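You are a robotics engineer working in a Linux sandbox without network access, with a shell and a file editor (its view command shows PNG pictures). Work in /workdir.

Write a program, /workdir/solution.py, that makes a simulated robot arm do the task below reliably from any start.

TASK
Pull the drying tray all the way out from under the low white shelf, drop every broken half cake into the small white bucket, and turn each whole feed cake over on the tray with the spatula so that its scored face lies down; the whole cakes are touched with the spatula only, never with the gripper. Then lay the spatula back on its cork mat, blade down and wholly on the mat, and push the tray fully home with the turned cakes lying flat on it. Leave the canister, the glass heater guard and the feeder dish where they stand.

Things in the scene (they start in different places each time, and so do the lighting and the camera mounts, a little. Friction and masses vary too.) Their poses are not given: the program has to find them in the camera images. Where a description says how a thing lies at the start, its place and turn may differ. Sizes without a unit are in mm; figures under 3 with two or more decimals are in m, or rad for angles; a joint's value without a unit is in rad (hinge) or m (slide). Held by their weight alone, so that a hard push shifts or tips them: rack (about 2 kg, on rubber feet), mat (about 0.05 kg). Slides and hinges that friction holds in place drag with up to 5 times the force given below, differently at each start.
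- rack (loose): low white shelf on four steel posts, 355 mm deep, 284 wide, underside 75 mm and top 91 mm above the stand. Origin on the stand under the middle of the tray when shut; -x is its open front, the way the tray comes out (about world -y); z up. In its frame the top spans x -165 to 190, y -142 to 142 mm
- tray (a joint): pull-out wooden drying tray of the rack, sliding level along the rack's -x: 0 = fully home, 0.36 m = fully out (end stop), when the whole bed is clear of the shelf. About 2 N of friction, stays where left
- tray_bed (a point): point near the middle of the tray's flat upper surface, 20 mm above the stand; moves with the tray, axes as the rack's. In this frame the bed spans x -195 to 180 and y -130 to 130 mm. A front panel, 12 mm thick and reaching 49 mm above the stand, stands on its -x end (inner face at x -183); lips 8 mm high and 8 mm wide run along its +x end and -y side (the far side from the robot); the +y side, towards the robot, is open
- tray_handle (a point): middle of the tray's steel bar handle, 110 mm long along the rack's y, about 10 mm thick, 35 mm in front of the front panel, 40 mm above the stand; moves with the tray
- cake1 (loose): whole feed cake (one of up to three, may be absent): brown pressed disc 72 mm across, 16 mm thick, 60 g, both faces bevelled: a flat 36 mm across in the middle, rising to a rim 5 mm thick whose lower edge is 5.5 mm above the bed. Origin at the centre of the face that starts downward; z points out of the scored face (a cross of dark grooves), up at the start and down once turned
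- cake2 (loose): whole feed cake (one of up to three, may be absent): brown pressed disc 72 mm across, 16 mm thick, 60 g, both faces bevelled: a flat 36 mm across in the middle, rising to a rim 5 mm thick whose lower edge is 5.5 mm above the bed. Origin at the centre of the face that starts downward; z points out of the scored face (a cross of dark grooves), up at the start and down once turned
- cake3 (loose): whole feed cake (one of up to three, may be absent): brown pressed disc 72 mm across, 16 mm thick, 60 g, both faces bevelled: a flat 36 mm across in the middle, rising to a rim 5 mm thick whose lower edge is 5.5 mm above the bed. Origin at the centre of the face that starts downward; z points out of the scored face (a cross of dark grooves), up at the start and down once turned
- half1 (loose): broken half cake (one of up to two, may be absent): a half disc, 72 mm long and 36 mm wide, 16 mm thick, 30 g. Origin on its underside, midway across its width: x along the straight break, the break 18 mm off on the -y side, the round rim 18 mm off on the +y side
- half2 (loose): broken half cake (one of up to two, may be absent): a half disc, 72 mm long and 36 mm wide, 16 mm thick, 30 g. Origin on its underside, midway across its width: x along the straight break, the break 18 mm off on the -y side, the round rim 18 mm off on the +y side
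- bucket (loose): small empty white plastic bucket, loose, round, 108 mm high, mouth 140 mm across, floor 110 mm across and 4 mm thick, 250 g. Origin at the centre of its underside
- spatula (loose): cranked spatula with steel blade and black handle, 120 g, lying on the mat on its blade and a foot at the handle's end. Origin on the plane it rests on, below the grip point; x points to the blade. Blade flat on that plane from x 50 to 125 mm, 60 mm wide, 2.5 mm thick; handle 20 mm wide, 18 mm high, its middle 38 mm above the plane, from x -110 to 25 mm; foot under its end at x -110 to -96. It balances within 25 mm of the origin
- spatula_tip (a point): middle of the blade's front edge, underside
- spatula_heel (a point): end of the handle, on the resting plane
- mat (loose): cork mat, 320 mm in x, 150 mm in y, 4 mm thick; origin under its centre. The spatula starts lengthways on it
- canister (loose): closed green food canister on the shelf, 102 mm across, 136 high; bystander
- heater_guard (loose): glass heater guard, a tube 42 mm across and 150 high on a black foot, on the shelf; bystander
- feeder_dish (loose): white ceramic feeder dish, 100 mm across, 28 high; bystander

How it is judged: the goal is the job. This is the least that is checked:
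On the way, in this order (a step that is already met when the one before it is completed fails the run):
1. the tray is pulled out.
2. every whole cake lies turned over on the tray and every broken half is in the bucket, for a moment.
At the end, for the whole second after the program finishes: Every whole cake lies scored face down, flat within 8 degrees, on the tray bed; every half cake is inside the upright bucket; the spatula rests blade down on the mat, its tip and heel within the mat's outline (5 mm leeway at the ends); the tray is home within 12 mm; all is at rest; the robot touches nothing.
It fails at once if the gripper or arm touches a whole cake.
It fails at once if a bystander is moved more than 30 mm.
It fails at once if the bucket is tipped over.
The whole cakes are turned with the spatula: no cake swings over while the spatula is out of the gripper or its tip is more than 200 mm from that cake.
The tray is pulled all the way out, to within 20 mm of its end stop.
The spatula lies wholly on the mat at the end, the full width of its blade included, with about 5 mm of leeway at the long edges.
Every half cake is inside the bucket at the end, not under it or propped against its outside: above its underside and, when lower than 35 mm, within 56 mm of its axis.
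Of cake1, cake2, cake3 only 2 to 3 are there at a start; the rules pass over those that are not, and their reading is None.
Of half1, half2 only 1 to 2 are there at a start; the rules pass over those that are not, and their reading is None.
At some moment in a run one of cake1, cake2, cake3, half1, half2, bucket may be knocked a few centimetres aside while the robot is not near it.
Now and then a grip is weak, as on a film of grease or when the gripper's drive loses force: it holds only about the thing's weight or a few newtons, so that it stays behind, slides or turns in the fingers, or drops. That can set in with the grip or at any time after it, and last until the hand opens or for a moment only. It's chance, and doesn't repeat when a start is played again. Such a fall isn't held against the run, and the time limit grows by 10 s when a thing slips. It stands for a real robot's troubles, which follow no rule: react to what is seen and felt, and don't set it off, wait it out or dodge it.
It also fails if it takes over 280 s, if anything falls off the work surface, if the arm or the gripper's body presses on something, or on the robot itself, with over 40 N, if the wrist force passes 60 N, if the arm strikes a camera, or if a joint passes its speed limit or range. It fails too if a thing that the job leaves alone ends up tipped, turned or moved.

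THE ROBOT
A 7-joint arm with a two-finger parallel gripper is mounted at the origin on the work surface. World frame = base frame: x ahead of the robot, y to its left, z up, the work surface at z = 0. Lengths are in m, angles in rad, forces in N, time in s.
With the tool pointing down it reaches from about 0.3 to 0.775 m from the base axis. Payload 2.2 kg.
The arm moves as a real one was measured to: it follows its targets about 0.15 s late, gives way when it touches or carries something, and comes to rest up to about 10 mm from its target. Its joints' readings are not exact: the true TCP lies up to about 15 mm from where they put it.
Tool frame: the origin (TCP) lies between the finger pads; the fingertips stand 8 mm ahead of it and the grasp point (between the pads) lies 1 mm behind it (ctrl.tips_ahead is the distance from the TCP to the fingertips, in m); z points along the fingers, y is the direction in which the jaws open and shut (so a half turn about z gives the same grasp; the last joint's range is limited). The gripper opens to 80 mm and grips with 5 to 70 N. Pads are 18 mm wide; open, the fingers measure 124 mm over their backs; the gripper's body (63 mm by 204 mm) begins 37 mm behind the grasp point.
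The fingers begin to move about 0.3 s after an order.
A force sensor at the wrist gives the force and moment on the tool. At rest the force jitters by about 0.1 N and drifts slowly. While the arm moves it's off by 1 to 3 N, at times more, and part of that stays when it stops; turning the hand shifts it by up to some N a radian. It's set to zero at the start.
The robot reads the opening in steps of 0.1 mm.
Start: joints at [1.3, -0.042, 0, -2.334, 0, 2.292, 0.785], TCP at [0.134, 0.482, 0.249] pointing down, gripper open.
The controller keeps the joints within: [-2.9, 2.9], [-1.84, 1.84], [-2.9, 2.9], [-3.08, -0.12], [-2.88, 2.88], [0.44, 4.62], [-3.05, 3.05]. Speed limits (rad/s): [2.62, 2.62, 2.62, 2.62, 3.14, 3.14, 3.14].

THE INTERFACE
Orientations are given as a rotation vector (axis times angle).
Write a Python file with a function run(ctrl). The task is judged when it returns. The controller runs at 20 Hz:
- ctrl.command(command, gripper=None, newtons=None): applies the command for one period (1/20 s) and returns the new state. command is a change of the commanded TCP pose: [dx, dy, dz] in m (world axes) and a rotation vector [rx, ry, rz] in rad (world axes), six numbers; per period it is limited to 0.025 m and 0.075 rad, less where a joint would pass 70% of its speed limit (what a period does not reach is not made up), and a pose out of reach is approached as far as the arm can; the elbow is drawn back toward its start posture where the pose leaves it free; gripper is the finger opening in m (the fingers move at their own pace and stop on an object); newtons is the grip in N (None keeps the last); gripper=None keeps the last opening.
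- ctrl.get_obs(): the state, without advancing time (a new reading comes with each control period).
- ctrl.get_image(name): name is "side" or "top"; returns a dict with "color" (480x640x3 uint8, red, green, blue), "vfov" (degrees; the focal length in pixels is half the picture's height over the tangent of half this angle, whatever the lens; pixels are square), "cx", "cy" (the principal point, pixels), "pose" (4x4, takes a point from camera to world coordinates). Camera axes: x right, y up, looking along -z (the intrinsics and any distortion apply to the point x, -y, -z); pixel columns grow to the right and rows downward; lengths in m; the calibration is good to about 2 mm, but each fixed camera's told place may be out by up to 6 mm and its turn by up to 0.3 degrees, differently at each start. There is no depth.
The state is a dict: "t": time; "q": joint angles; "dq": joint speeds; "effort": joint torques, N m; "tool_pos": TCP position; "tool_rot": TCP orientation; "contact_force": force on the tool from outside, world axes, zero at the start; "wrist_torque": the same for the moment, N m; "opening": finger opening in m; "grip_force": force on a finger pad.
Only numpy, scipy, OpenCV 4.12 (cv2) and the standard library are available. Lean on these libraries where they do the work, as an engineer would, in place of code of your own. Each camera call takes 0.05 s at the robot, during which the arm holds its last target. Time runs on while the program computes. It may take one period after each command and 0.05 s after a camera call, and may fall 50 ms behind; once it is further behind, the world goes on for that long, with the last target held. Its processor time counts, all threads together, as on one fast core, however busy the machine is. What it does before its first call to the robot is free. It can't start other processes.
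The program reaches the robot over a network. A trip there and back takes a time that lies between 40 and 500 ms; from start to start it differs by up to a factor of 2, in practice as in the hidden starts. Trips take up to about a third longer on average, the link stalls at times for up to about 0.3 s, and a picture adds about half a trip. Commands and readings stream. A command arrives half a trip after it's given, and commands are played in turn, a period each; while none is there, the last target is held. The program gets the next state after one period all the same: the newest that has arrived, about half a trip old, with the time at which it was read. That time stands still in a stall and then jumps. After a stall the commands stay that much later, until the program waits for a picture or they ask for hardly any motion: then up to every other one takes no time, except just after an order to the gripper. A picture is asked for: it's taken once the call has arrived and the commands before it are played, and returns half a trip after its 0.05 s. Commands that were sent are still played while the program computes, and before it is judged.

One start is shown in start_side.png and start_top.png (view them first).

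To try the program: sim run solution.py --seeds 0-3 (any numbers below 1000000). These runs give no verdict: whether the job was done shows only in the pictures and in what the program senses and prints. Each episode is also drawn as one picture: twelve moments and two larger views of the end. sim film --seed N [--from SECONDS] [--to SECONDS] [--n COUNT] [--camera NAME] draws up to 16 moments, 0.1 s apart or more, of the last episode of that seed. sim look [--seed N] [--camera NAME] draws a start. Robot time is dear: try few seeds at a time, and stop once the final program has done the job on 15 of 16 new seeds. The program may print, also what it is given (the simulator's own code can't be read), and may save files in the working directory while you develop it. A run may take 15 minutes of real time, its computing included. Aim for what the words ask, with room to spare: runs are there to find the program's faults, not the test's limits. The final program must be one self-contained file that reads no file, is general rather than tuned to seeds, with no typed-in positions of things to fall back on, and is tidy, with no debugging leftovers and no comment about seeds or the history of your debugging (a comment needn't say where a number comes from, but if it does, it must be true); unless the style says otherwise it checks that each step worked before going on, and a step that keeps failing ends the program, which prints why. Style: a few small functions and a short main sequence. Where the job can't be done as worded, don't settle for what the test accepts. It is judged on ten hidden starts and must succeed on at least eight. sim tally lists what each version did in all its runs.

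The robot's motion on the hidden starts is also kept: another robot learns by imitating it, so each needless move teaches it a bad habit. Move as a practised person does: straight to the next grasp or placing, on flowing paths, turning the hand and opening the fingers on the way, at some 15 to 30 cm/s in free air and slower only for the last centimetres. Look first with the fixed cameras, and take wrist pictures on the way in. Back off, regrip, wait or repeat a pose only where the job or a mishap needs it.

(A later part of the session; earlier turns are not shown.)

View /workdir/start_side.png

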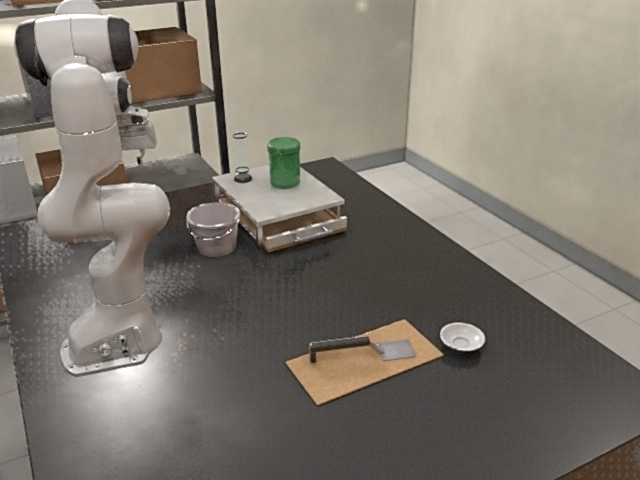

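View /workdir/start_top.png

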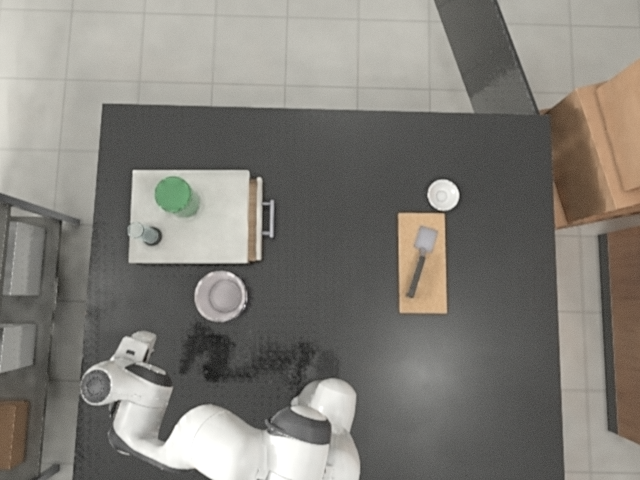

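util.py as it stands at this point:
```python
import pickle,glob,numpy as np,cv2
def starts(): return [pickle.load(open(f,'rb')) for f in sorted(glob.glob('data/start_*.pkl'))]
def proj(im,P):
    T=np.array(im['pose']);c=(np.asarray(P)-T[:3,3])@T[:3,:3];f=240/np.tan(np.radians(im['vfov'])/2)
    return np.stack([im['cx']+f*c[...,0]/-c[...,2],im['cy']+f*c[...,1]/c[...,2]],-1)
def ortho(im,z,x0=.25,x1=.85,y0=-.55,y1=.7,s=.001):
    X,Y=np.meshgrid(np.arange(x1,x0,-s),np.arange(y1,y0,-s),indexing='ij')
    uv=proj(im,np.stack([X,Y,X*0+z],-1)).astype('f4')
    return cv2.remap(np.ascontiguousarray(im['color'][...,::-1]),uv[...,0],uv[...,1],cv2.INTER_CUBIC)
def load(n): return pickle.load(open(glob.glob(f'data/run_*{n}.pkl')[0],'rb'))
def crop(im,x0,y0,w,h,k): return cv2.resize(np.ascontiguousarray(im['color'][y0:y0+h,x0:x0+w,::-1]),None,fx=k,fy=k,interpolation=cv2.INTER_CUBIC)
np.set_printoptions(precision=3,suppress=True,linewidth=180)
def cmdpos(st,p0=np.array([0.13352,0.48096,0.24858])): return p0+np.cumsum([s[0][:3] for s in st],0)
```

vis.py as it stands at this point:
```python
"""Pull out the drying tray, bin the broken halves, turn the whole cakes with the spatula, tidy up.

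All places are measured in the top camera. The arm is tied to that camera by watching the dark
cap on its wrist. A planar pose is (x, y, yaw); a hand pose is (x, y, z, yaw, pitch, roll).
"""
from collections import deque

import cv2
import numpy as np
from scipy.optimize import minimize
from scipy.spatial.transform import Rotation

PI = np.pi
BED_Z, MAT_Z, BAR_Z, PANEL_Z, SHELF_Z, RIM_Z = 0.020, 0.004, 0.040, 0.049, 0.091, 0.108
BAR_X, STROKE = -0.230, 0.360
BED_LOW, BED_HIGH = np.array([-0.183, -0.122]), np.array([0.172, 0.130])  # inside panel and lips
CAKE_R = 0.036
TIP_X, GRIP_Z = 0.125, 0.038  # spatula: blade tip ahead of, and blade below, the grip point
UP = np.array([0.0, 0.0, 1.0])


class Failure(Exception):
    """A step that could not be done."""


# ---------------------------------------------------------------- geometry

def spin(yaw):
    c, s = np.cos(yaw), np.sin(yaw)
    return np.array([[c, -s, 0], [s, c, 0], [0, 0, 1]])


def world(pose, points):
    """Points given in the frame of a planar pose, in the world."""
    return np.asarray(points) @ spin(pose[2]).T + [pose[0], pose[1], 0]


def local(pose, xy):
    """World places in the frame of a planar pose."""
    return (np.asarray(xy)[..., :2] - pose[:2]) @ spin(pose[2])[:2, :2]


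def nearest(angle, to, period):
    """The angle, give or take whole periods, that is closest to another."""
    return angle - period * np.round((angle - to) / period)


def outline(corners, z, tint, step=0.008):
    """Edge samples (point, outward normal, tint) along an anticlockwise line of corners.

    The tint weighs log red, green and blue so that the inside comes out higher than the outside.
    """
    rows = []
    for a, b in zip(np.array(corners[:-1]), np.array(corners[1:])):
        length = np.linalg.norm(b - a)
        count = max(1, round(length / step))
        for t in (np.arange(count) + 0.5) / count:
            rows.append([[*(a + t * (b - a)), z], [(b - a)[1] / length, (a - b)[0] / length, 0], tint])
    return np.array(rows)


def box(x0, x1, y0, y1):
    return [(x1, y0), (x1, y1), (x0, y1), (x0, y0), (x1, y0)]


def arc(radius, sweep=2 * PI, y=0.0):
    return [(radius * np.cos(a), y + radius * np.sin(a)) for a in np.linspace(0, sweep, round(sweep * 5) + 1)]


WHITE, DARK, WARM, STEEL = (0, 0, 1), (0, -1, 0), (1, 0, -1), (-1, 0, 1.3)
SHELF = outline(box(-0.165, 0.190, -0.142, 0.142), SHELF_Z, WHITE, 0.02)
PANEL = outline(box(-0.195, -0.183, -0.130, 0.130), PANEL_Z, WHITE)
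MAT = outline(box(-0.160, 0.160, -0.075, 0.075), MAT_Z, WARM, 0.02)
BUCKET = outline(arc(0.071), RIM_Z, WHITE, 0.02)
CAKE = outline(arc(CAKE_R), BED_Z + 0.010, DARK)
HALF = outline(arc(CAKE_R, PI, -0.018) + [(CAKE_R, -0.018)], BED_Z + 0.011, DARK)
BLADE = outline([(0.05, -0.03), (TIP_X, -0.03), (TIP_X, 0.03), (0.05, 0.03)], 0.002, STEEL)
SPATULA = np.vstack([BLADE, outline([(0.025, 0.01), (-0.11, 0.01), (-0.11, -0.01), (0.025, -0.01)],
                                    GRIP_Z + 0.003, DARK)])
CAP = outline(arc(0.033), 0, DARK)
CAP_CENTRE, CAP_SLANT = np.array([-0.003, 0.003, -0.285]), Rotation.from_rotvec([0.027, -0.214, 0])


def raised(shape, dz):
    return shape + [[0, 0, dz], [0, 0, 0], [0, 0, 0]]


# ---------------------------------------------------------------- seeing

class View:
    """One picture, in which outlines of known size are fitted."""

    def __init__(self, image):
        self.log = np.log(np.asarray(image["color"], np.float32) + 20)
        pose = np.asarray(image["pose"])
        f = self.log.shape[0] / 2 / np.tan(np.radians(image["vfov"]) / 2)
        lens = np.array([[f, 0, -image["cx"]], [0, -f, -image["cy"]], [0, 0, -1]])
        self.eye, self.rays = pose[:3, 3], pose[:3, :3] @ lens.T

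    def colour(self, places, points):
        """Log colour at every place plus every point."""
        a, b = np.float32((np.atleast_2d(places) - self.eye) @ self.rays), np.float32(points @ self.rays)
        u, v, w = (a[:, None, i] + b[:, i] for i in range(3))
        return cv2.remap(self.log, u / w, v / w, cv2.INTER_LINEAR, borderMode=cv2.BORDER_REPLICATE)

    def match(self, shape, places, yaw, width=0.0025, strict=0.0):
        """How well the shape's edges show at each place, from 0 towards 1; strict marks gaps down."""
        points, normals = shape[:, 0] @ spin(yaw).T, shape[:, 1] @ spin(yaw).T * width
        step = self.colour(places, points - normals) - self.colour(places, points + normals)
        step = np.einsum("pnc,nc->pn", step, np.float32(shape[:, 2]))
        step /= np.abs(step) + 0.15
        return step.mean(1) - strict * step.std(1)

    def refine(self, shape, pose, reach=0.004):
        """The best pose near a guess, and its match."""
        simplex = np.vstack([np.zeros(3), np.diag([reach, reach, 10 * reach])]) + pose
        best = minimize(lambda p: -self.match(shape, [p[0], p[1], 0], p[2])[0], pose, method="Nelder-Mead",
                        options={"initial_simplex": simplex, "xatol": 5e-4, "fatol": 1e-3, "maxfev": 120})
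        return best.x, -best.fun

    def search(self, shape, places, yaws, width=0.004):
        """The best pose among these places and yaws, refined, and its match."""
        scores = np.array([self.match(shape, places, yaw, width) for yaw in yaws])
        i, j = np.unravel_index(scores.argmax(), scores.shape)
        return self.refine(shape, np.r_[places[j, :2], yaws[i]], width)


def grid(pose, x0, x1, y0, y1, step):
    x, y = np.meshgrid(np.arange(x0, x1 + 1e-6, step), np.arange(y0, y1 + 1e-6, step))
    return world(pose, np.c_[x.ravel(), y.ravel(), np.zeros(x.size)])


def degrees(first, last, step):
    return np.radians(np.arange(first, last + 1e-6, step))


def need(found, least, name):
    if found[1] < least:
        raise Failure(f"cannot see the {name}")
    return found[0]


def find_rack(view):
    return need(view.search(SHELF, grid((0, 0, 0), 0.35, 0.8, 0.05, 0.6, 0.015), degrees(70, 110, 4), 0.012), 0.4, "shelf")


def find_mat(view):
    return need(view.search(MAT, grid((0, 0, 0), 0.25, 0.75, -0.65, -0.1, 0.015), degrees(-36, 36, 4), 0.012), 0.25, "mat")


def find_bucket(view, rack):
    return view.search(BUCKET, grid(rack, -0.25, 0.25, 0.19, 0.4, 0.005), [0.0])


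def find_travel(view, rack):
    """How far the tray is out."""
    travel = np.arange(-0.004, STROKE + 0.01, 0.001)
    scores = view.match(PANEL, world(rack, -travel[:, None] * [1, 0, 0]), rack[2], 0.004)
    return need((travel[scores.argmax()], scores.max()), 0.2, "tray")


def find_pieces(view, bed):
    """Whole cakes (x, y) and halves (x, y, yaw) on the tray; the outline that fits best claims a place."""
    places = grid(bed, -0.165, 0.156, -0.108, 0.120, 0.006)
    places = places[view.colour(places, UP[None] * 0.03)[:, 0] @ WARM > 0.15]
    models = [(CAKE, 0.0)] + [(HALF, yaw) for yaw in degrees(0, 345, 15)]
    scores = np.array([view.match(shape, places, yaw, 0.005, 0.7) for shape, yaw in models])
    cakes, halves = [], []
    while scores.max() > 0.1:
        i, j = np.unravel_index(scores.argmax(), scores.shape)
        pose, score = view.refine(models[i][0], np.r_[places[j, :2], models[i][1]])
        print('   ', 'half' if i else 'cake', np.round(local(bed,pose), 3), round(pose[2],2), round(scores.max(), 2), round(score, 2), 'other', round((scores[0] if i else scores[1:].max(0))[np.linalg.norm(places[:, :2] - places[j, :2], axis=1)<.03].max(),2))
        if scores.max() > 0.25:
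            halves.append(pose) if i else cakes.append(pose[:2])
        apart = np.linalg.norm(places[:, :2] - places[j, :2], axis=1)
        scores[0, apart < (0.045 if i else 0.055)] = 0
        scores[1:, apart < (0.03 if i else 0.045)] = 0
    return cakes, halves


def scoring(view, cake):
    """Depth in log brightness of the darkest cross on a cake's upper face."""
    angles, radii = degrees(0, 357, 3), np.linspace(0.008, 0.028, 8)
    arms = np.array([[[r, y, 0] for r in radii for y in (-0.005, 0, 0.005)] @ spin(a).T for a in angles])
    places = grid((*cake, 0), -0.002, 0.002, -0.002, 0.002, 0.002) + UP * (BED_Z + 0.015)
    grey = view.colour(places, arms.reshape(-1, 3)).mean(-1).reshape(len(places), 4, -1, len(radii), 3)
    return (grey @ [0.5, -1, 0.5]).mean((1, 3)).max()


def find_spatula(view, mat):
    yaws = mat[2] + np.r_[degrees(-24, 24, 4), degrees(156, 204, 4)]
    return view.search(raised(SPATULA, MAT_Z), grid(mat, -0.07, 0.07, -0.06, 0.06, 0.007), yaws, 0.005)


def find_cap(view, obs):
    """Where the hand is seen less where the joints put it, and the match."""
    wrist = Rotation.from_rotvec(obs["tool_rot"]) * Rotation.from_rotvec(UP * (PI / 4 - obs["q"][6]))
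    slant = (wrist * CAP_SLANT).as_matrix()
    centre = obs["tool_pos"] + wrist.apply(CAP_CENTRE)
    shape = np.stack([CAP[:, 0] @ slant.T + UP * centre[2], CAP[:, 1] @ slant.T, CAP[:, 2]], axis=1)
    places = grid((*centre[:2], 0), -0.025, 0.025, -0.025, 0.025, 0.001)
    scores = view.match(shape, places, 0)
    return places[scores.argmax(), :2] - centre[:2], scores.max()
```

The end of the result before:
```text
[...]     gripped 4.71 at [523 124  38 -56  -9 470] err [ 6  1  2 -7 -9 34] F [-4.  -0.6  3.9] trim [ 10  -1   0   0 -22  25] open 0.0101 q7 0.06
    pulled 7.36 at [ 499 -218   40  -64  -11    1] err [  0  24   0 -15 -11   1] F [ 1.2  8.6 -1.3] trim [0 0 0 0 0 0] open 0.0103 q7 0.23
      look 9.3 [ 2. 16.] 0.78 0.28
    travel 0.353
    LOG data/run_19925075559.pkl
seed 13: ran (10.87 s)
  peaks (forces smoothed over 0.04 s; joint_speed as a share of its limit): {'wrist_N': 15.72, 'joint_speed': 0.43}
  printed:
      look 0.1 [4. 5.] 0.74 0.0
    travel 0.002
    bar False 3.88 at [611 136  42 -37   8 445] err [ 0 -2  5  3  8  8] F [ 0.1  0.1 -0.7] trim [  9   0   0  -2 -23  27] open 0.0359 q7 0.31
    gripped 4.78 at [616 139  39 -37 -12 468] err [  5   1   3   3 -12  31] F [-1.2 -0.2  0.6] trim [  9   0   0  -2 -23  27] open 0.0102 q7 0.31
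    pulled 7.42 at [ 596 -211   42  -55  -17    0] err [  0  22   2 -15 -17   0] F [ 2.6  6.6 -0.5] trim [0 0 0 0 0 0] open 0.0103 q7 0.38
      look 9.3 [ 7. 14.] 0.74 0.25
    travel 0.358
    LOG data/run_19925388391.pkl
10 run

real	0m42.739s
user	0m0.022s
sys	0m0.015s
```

```bash
cd /workdir; cat > trays.py <<'E'
from util import *
from vis import *
SET=[('095430',6),('278603',6),('761481',3),('073709',1)]+[(n,1) for n in '958394 418080 745635 971043 694631 244569 129701 213340 075559 388391'.split()]
def get(n,i):
    st,ims=load(n);r=find_rack(View(ims[0][3]));return View(ims[i][3]),np.r_[world(r,[-.36,0,0])[:2],r[2]]
def plan(v,bed,z=.03,hx=.21,hy=.15):
    P=grid(bed,-hx,hx,-hy,hy,.001)+UP*z;w=round(hx*2000)+1;return v.colour(P[::w],P[:w]-P[0])
def show(L): return np.ascontiguousarray(np.clip(np.exp(L)-20,0,255).astype('u1')[...,::-1])
def sheet(r,c=4):
    while len(r)%c:r.append(r[0]*0)
    cv2.imwrite('m.png',np.vstack([np.hstack(r[i:i+c]) for i in range(0,len(r),c)]))
if __name__=='__main__':
    sheet([show(plan(*get(*s))) for s in SET])
E
python3 trays.py; python3 -c "
from util import *
from scipy.spatial.transform import Rotation as R
st,ims=load('418080');C=cmdpos(st);r=R.from_rotvec(ims[0][2]['tool_rot'])
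for i,s in enumerate(st[:100]):
  r=R.from_rotvec(s[0][3:])*r;o=s[2]
  if i>40 and i%2==0:print(i,round(o['t'],2),(C[i]*1e3).round(),(o['tool_pos']*1e3).round(),(r*R.from_rotvec([np.pi,0,0])).as_euler('ZYX'),(R.from_rotvec(o['tool_rot'])*R.from_rotvec([np.pi,0,0])).as_euler('ZYX'),o['contact_force'].round(1))
"
```

View /workdir/m.png

```text
42 2.27 [498. 150. 145.] [388. 170. 204.] [-0.039 -0.     0.303] [-0.041  0.001  0.089] [-1.  -0.9  0.5]
44 2.27 [521. 144. 133.] [388. 170. 204.] [-0.039 -0.     0.351] [-0.041  0.001  0.089] [-1.  -0.9  0.5]
46 2.47 [542. 138. 122.] [433. 159. 180.] [-0.039 -0.     0.396] [-0.057  0.006  0.185] [-0.8 -1.5  0.3]
48 2.57 [556. 137. 110.] [457. 152. 168.] [-0.039 -0.     0.426] [-0.059  0.005  0.227] [ 2.5 -1.7  0.4]
50 2.67 [561. 140.  98.] [482. 144. 155.] [-0.039 -0.     0.436] [-0.062 -0.008  0.264] [ 1.8 -0.1  1.9]
52 2.77 [562. 145.  87.] [506. 137. 142.] [-0.039 -0.     0.436] [-0.064 -0.017  0.299] [ 1.4 -1.7 -0.1]
54 2.87 [562. 150.  76.] [527. 132. 129.] [-0.039 -0.     0.436] [-0.062 -0.017  0.335] [-0.6 -0.2 -1.1]
56 2.97 [562. 157.  65.] [545. 129. 115.] [-0.035  0.003  0.443] [-0.059 -0.012  0.367] [ 3.1 -2.5  0.9]
58 3.07 [562. 163.  57.] [554. 131. 101.] [-0.031  0.005  0.449] [-0.055 -0.006  0.387] [ 1.5 -2.3 -0.4]
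60 3.17 [563. 167.  51.] [555. 139.  88.] [-0.029  0.006  0.458] [-0.047  0.006  0.401] [ 1.3 -1.9  0.3]
62 3.26 [565. 170.  46.] [554. 147.  79.] [-0.028  0.004  0.465] [-0.039  0.018  0.411] [-0.6 -0.3  1.6]
64 3.37 [567. 172.  42.] [553. 156.  69.] [-0.028 -0.     0.469] [-0.033  0.025  0.421] [0.8 0.3 1. ]
66 3.47 [569. 173.  38.] [553. 162.  61.] [-0.029 -0.005  0.472] [-0.029  0.028  0.427] [-1.3 -0.4 -0.6]
68 3.57 [570. 173.  37.] [554. 166.  54.] [-0.032 -0.011  0.473] [-0.026  0.029  0.434] [ 0.7 -0.6 -0.4]
70 3.66 [572. 172.  36.] [556. 168.  49.] [-0.035 -0.017  0.473] [-0.025  0.027  0.44 ] [ 0.1 -0.  -0.8]
72 3.68 [572. 172.  36.] [556. 169.  48.] [-0.035 -0.017  0.473] [-0.024  0.027  0.442] [ 0.8  0.1 -0.4]
74 3.87 [572. 172.  36.] [560. 171.  42.] [-0.035 -0.017  0.473] [-0.025  0.018  0.451] [ 0.4 -1.8 -0. ]
76 3.97 [572. 172.  36.] [562. 171.  39.] [-0.035 -0.017  0.473] [-0.027  0.013  0.454] [ 0.4 -0.9  0.2]
78 4.07 [572. 172.  36.] [564. 170.  38.] [-0.035 -0.017  0.473] [-0.031  0.008  0.457] [ 0.5 -1.   0.4]
80 4.17 [572. 172.  36.] [565. 171.  38.] [-0.035 -0.017  0.473] [-0.034  0.005  0.461] [-0.5 -1.7 -0.1]
82 4.27 [572. 172.  36.] [566. 171.  38.] [-0.035 -0.017  0.473] [-0.037  0.004  0.465] [ 0.4 -0.7 -0.2]
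84 4.37 [572. 172.  36.] [566. 172.  39.] [-0.035 -0.017  0.473] [-0.04   0.002  0.469] [ 1.1 -0.6  0.2]
86 4.47 [572. 172.  36.] [567. 173.  39.] [-0.035 -0.017  0.473] [-0.042 -0.001  0.473] [0.3 0.1 0.2]
88 4.56 [572. 172.  36.] [567. 172.  38.] [-0.035 -0.017  0.473] [-0.043 -0.002  0.473] [-3.7 -1.2  6.2]
90 4.67 [572. 172.  36.] [567. 172.  38.] [-0.035 -0.017  0.473] [-0.039 -0.001  0.475] [-1.3 -1.7  0.2]
92 4.75 [572. 172.  36.] [567. 172.  38.] [-0.035 -0.017  0.473] [-0.037 -0.002  0.477] [-2.1 -1.9  0.7]
94 4.87 [572. 168.  37.] [567. 172.  38.] [-0.035 -0.017  0.473] [-0.033 -0.002  0.478] [-2.4 -2.   0.7]
96 4.97 [571. 156.  38.] [567. 172.  38.] [-0.035 -0.017  0.473] [-0.03  -0.004  0.479] [-2.3 -1.9  0.7]
98 5.07 [571. 137.  39.] [567. 172.  38.] [-0.035 -0.017  0.47 ] [-0.028 -0.005  0.48 ] [-2.1 -1.9  0.8]
```

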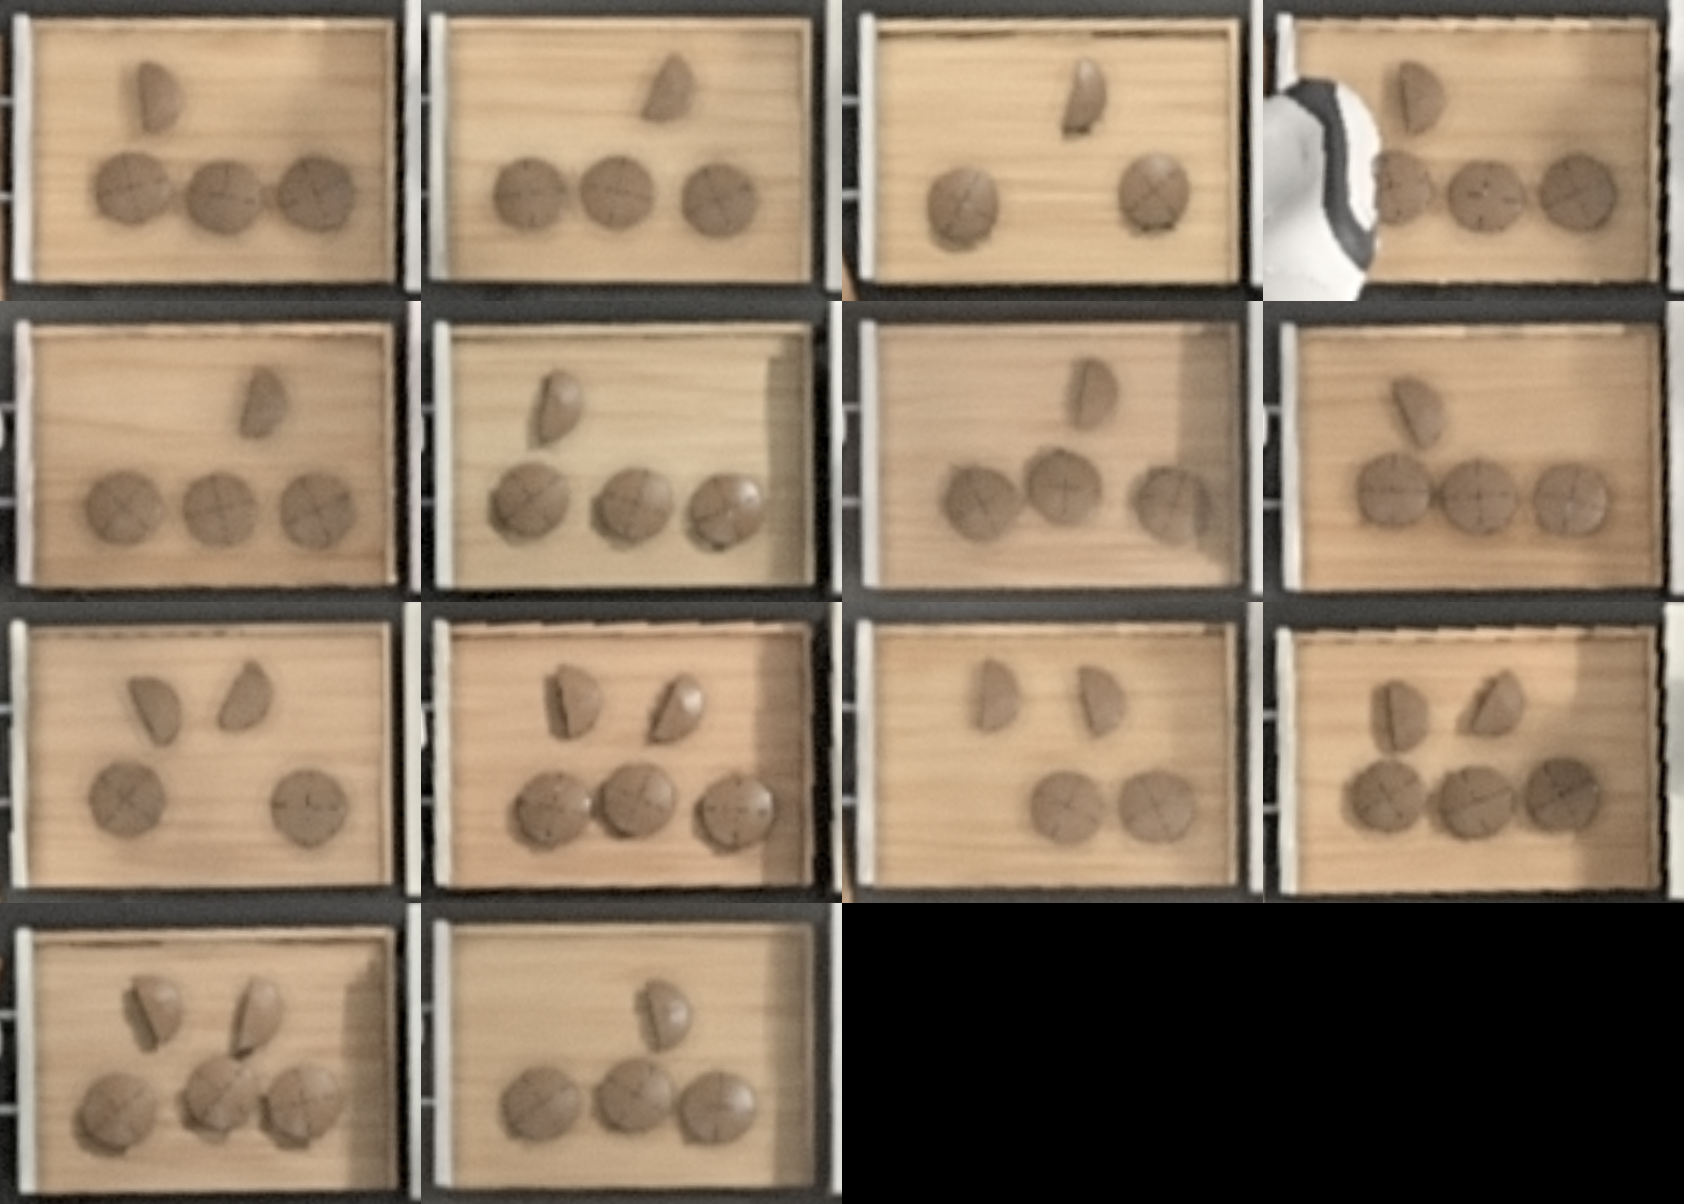

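```bash
cd /workdir; python3 -c "
from trays import *
r=[];r2=[]
for s in SET:
    L=plan(*get(*s));I=np.exp(L)-20;B=cv2.GaussianBlur(I,(0,0),2.5)
    h=(B[...,1]-B[...,2])/np.maximum(B[...,0]-B[...,2],10);h-=np.median(h[40:260,40:380])
    sat=(B[...,0]-B[...,2])/B[...,0];sat-=np.median(sat[40:260,40:380])
    r.append(np.clip(128-h*900,0,255).astype('u1'));r2.append(np.clip(128-sat*1500,0,255).astype('u1'))
sheet([cv2.resize(a,None,fx=.9,fy=.9) for a in r+[r[0]*0]+r2],5)"
```

View /workdir/m.png

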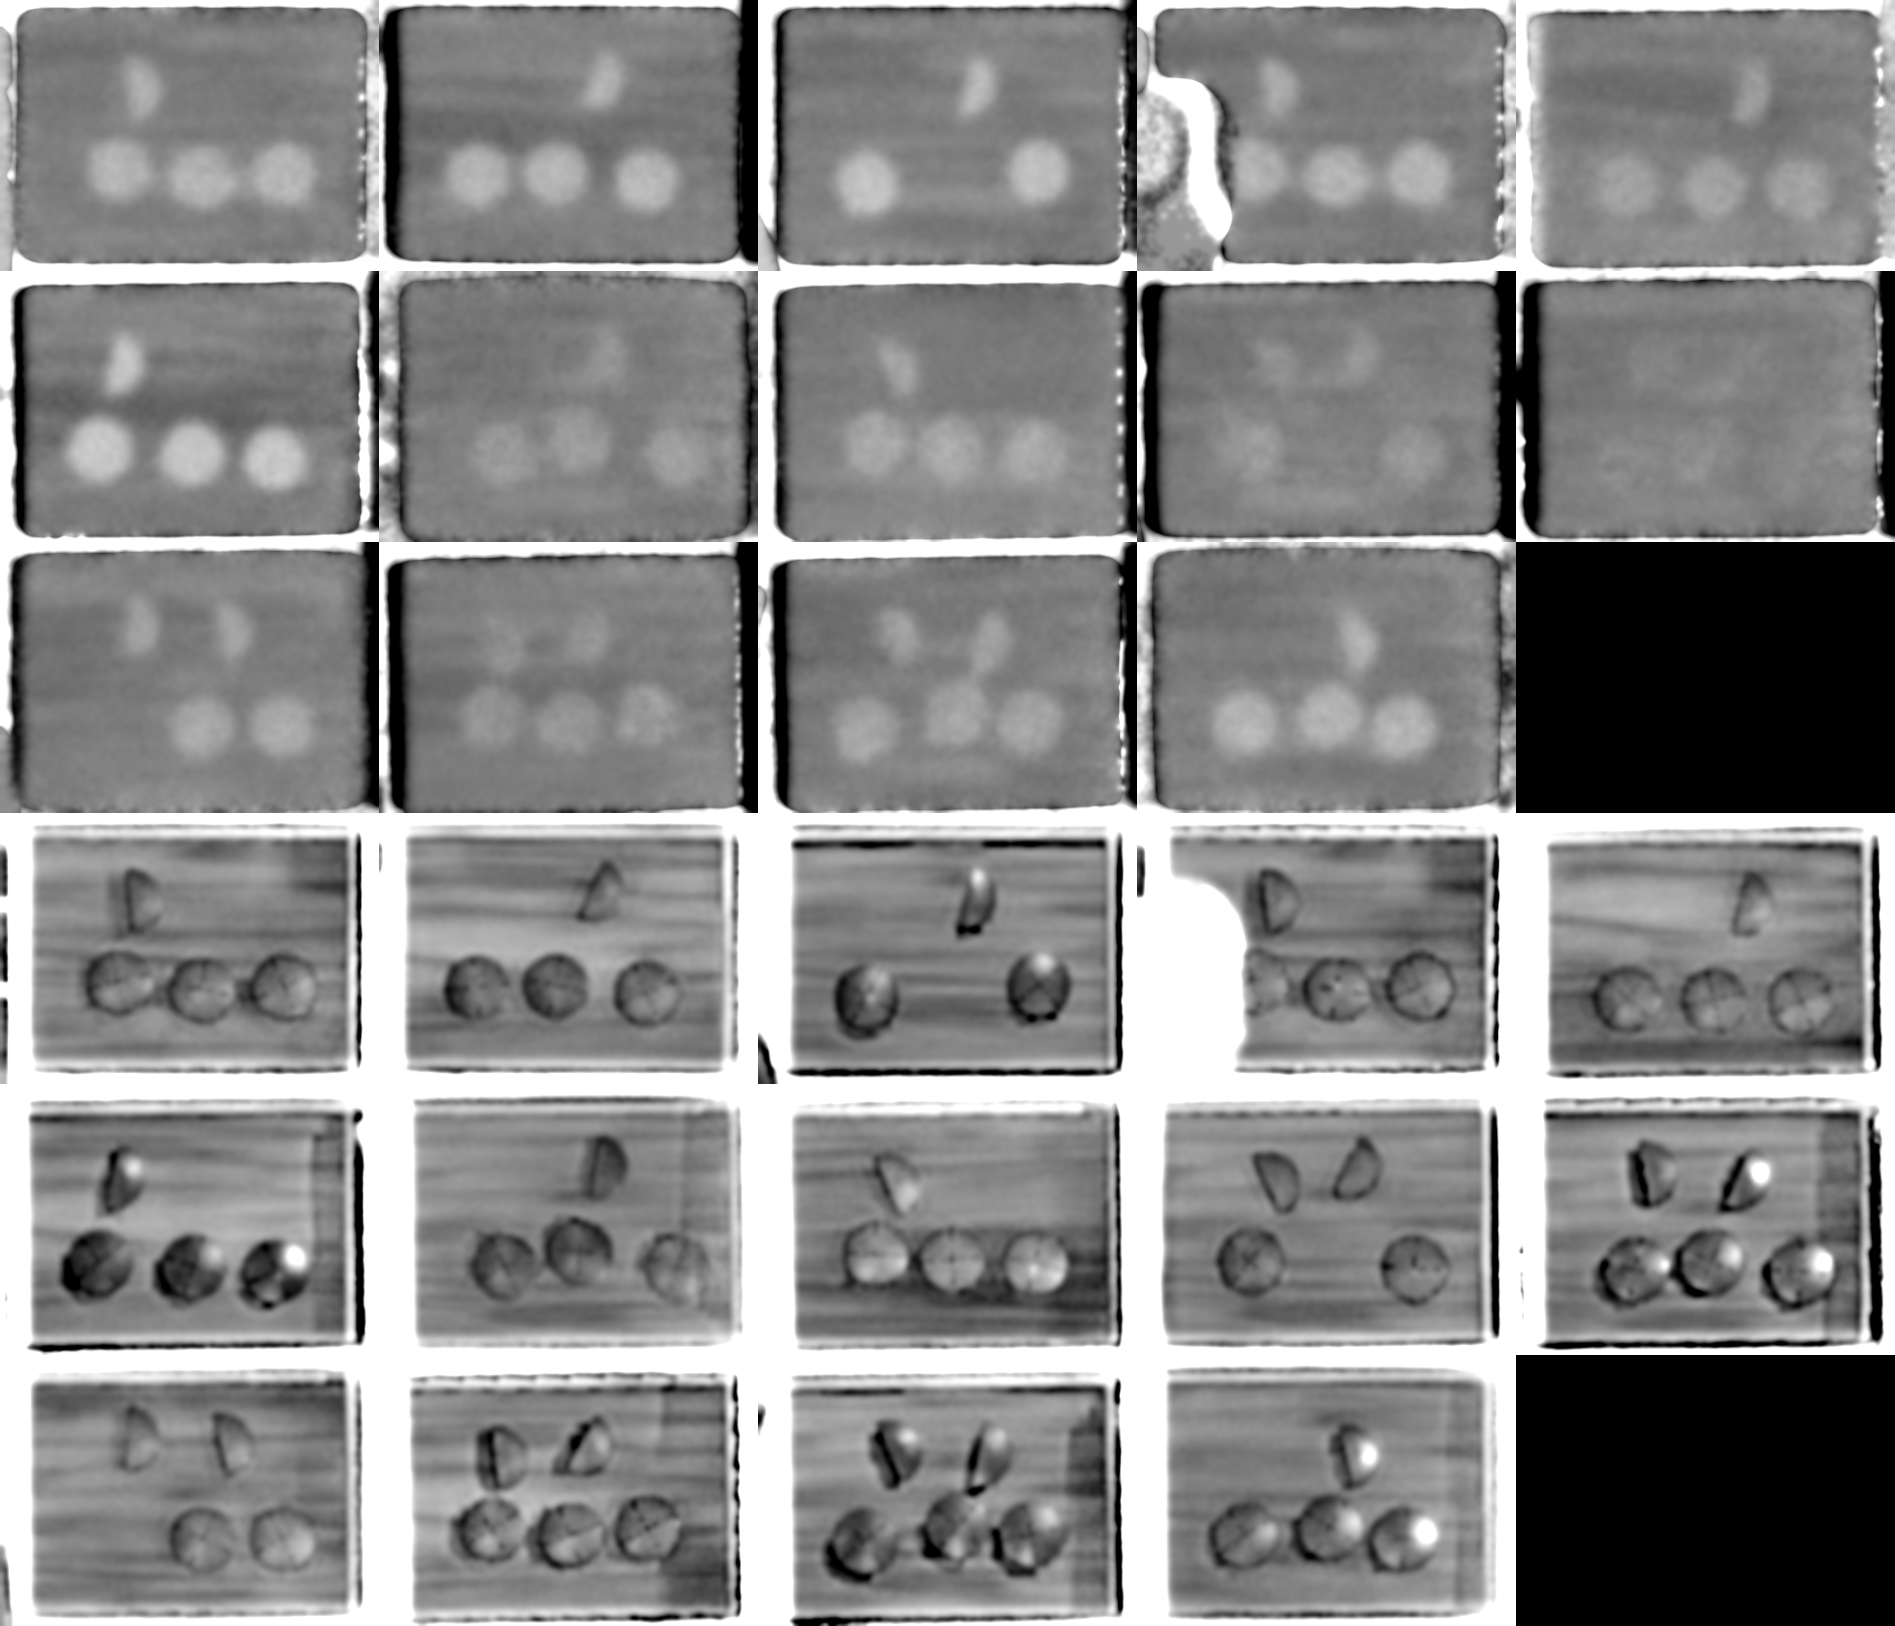

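```bash
cd /workdir; python3 - <<'E'
s=open('vis.py').read()
s=s.replace('width=0.0025, strict=0.0):','width=0.0025, stretch=1.0):').replace('strict marks gaps down.','judged by their weakest stretch.')
s=s.replace("        return step.mean(1) - strict * step.std(1)\n","        return step.mean(1) if stretch == 1 else uniform_filter1d(step, int(stretch * len(shape)), mode=\"wrap\").min(1)\n")
s=s.replace("from scipy.optimize","from scipy.ndimage import uniform_filter1d\nfrom scipy.optimize")
a=s.index('def find_pieces');b=s.index('def scoring')
s=s[:a]+'''W1,S1,W2,S2=.006,.3,.005,.4
LOGP=[]
def find_pieces(view, bed):
    """Whole cakes and then halves on the tray; each one found claims the places around it."""
    places = grid(bed, -0.165, 0.156, -0.108, 0.120, 0.005)
    places = places[view.colour(places, UP[None] * 0.03)[:, 0] @ WARM > 0.15]
    cakes, halves = [], []
    free = np.ones(len(places), bool)
    for found, shape, yaws, room, w, st in (cakes, CAKE, [0.0], 0.05,W1,S1), (halves, HALF, degrees(0, 345, 15), 0.033,W2,S2):
        scores = np.array([view.match(shape, places, yaw, w, st) for yaw in yaws])
        while True:
            i, j = np.unravel_index((scores * free).argmax(), scores.shape)
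            LOGP.append((len(yaws)>1,scores[i,j]))
            if scores[i, j] < 0.2:
                break
            found.append(view.refine(shape, np.r_[places[j, :2], yaws[i]])[0])
            free &= np.linalg.norm(places[:, :2] - places[j, :2], axis=1) > room
    return [cake[:2] for cake in cakes], halves


'''+s[b:]
open('vis.py','w').write(s)
E
cat > t3.py <<'E'
from trays import *
import vis
def draw(v,bed,c,h):
    a=show(plan(v,bed))
    for p,sh in [(np.r_[k,0],CAKE) for k in c]+[(k,HALF) for k in h]:
        for q in local(bed,world(p,sh[:,0])):cv2.circle(a,(round(q[0]*1e3+210),round(q[1]*1e3+150)),1,(0,0,255) if sh is CAKE else (255,0,0),-1)
    return a
if __name__=='__main__':
  r=[]
  for s in SET:
    v,bed=get(*s);vis.LOGP.clear();c,h=find_pieces(v,bed);print(s,[round(float(x),2) for k,x in vis.LOGP if not k],[round(float(x),2) for k,x in vis.LOGP if k],np.round([scoring(v,k) for k in c],3));r.append(draw(v,bed,c,h))
  sheet(r)
E
python3 t3.py
```

View /workdir/m.png

```text
('095430', 6) [0.43, 0.42, 0.27, 0.18] [0.27, 0.15] [0.042 0.025 0.04 ]
('278603', 6) [0.59, 0.59, 0.52, 0.34, 0.05] [0.13] [0.042 0.04  0.035 0.048]
('761481', 3) [0.49, 0.48, 0.19] [0.48, 0.14] [0.046 0.043]
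('073709', 1) [0.49, 0.36, 0.31, 0.22, 0.09] [0.26, 0.17] [0.017 0.058 0.023 0.047]
('958394', 1) [0.47, 0.44, 0.43, 0.34, -0.4] [0.15] [0.051 0.043 0.048 0.036]
('418080', 1) [0.5, 0.37, 0.34, 0.26, 0.14] [0.32, 0.27, 0.27, 0.27, 0.23, 0.17] [0.049 0.041 0.025 0.033]
('745635', 1) [0.48, 0.43, 0.35, 0.26, 0.1] [0.12] [0.033 0.036 0.012 0.033]
('971043', 1) [0.34, 0.19] [0.28, 0.22, 0.21, 0.21, 0.21, 0.2, 0.2, 0.16] [0.015]
('694631', 1) [0.54, 0.5, 0.36, 0.34, 0.02] [0.17] [0.047 0.045 0.039 0.014]
('244569', 1) [0.43, 0.26, 0.26, 0.25, 0.06] [0.29, 0.29, 0.17] [0.022 0.043 0.028 0.015]
('129701', 1) [0.45, 0.36, 0.35, 0.19] [0.24, 0.15] [0.029 0.027 0.017]
('213340', 1) [0.54, 0.41, 0.36, 0.33, 0.23, 0.06] [0.2, 0.18] [0.027 0.066 0.062 0.031 0.056]
('075559', 1) [0.43, 0.29, 0.25, 0.2] [0.41, 0.35, 0.25, 0.24, 0.23, 0.23, 0.17] [0.029 0.025 0.031]
('388391', 1) [0.32, 0.32, 0.27, 0.23, 0.02] [0.34, 0.33, 0.2, 0.14] [0.026 0.008 0.025 0.022]
```

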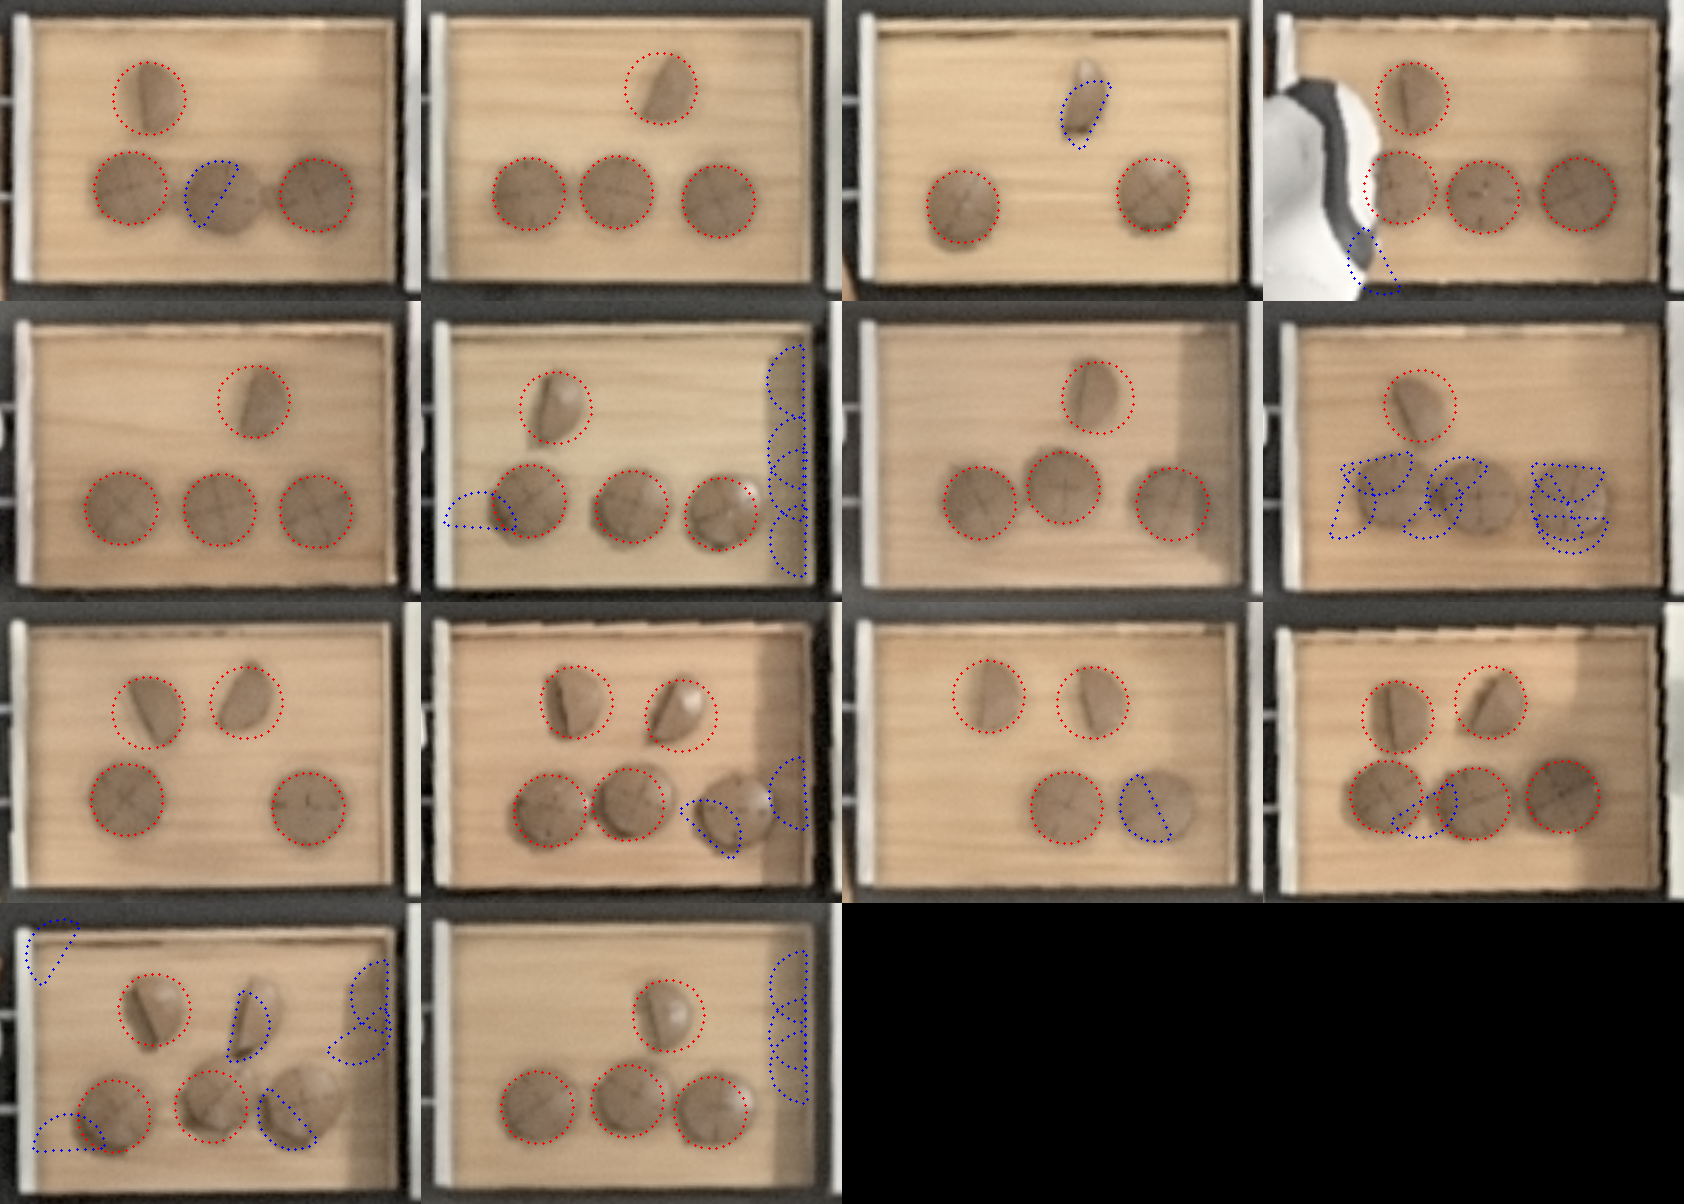

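```bash
cd /workdir; python3 -c "
from trays import *
import vis
r=[];r2=[]
for s in SET:
    v,bed=get(*s);L=v.log.mean(-1)
    B=cv2.GaussianBlur(L,(0,0),.7)-cv2.GaussianBlur(L,(0,0),2.5)*.8
    g=np.hypot(cv2.Scharr(B,-1,1,0),cv2.Scharr(B,-1,0,1))/32
    v.log=np.dstack([g]*3);r.append(np.clip(plan(v,bed)[...,0]*3500,0,255).astype('u1'))
sheet(r)"
```

View /workdir/m.png

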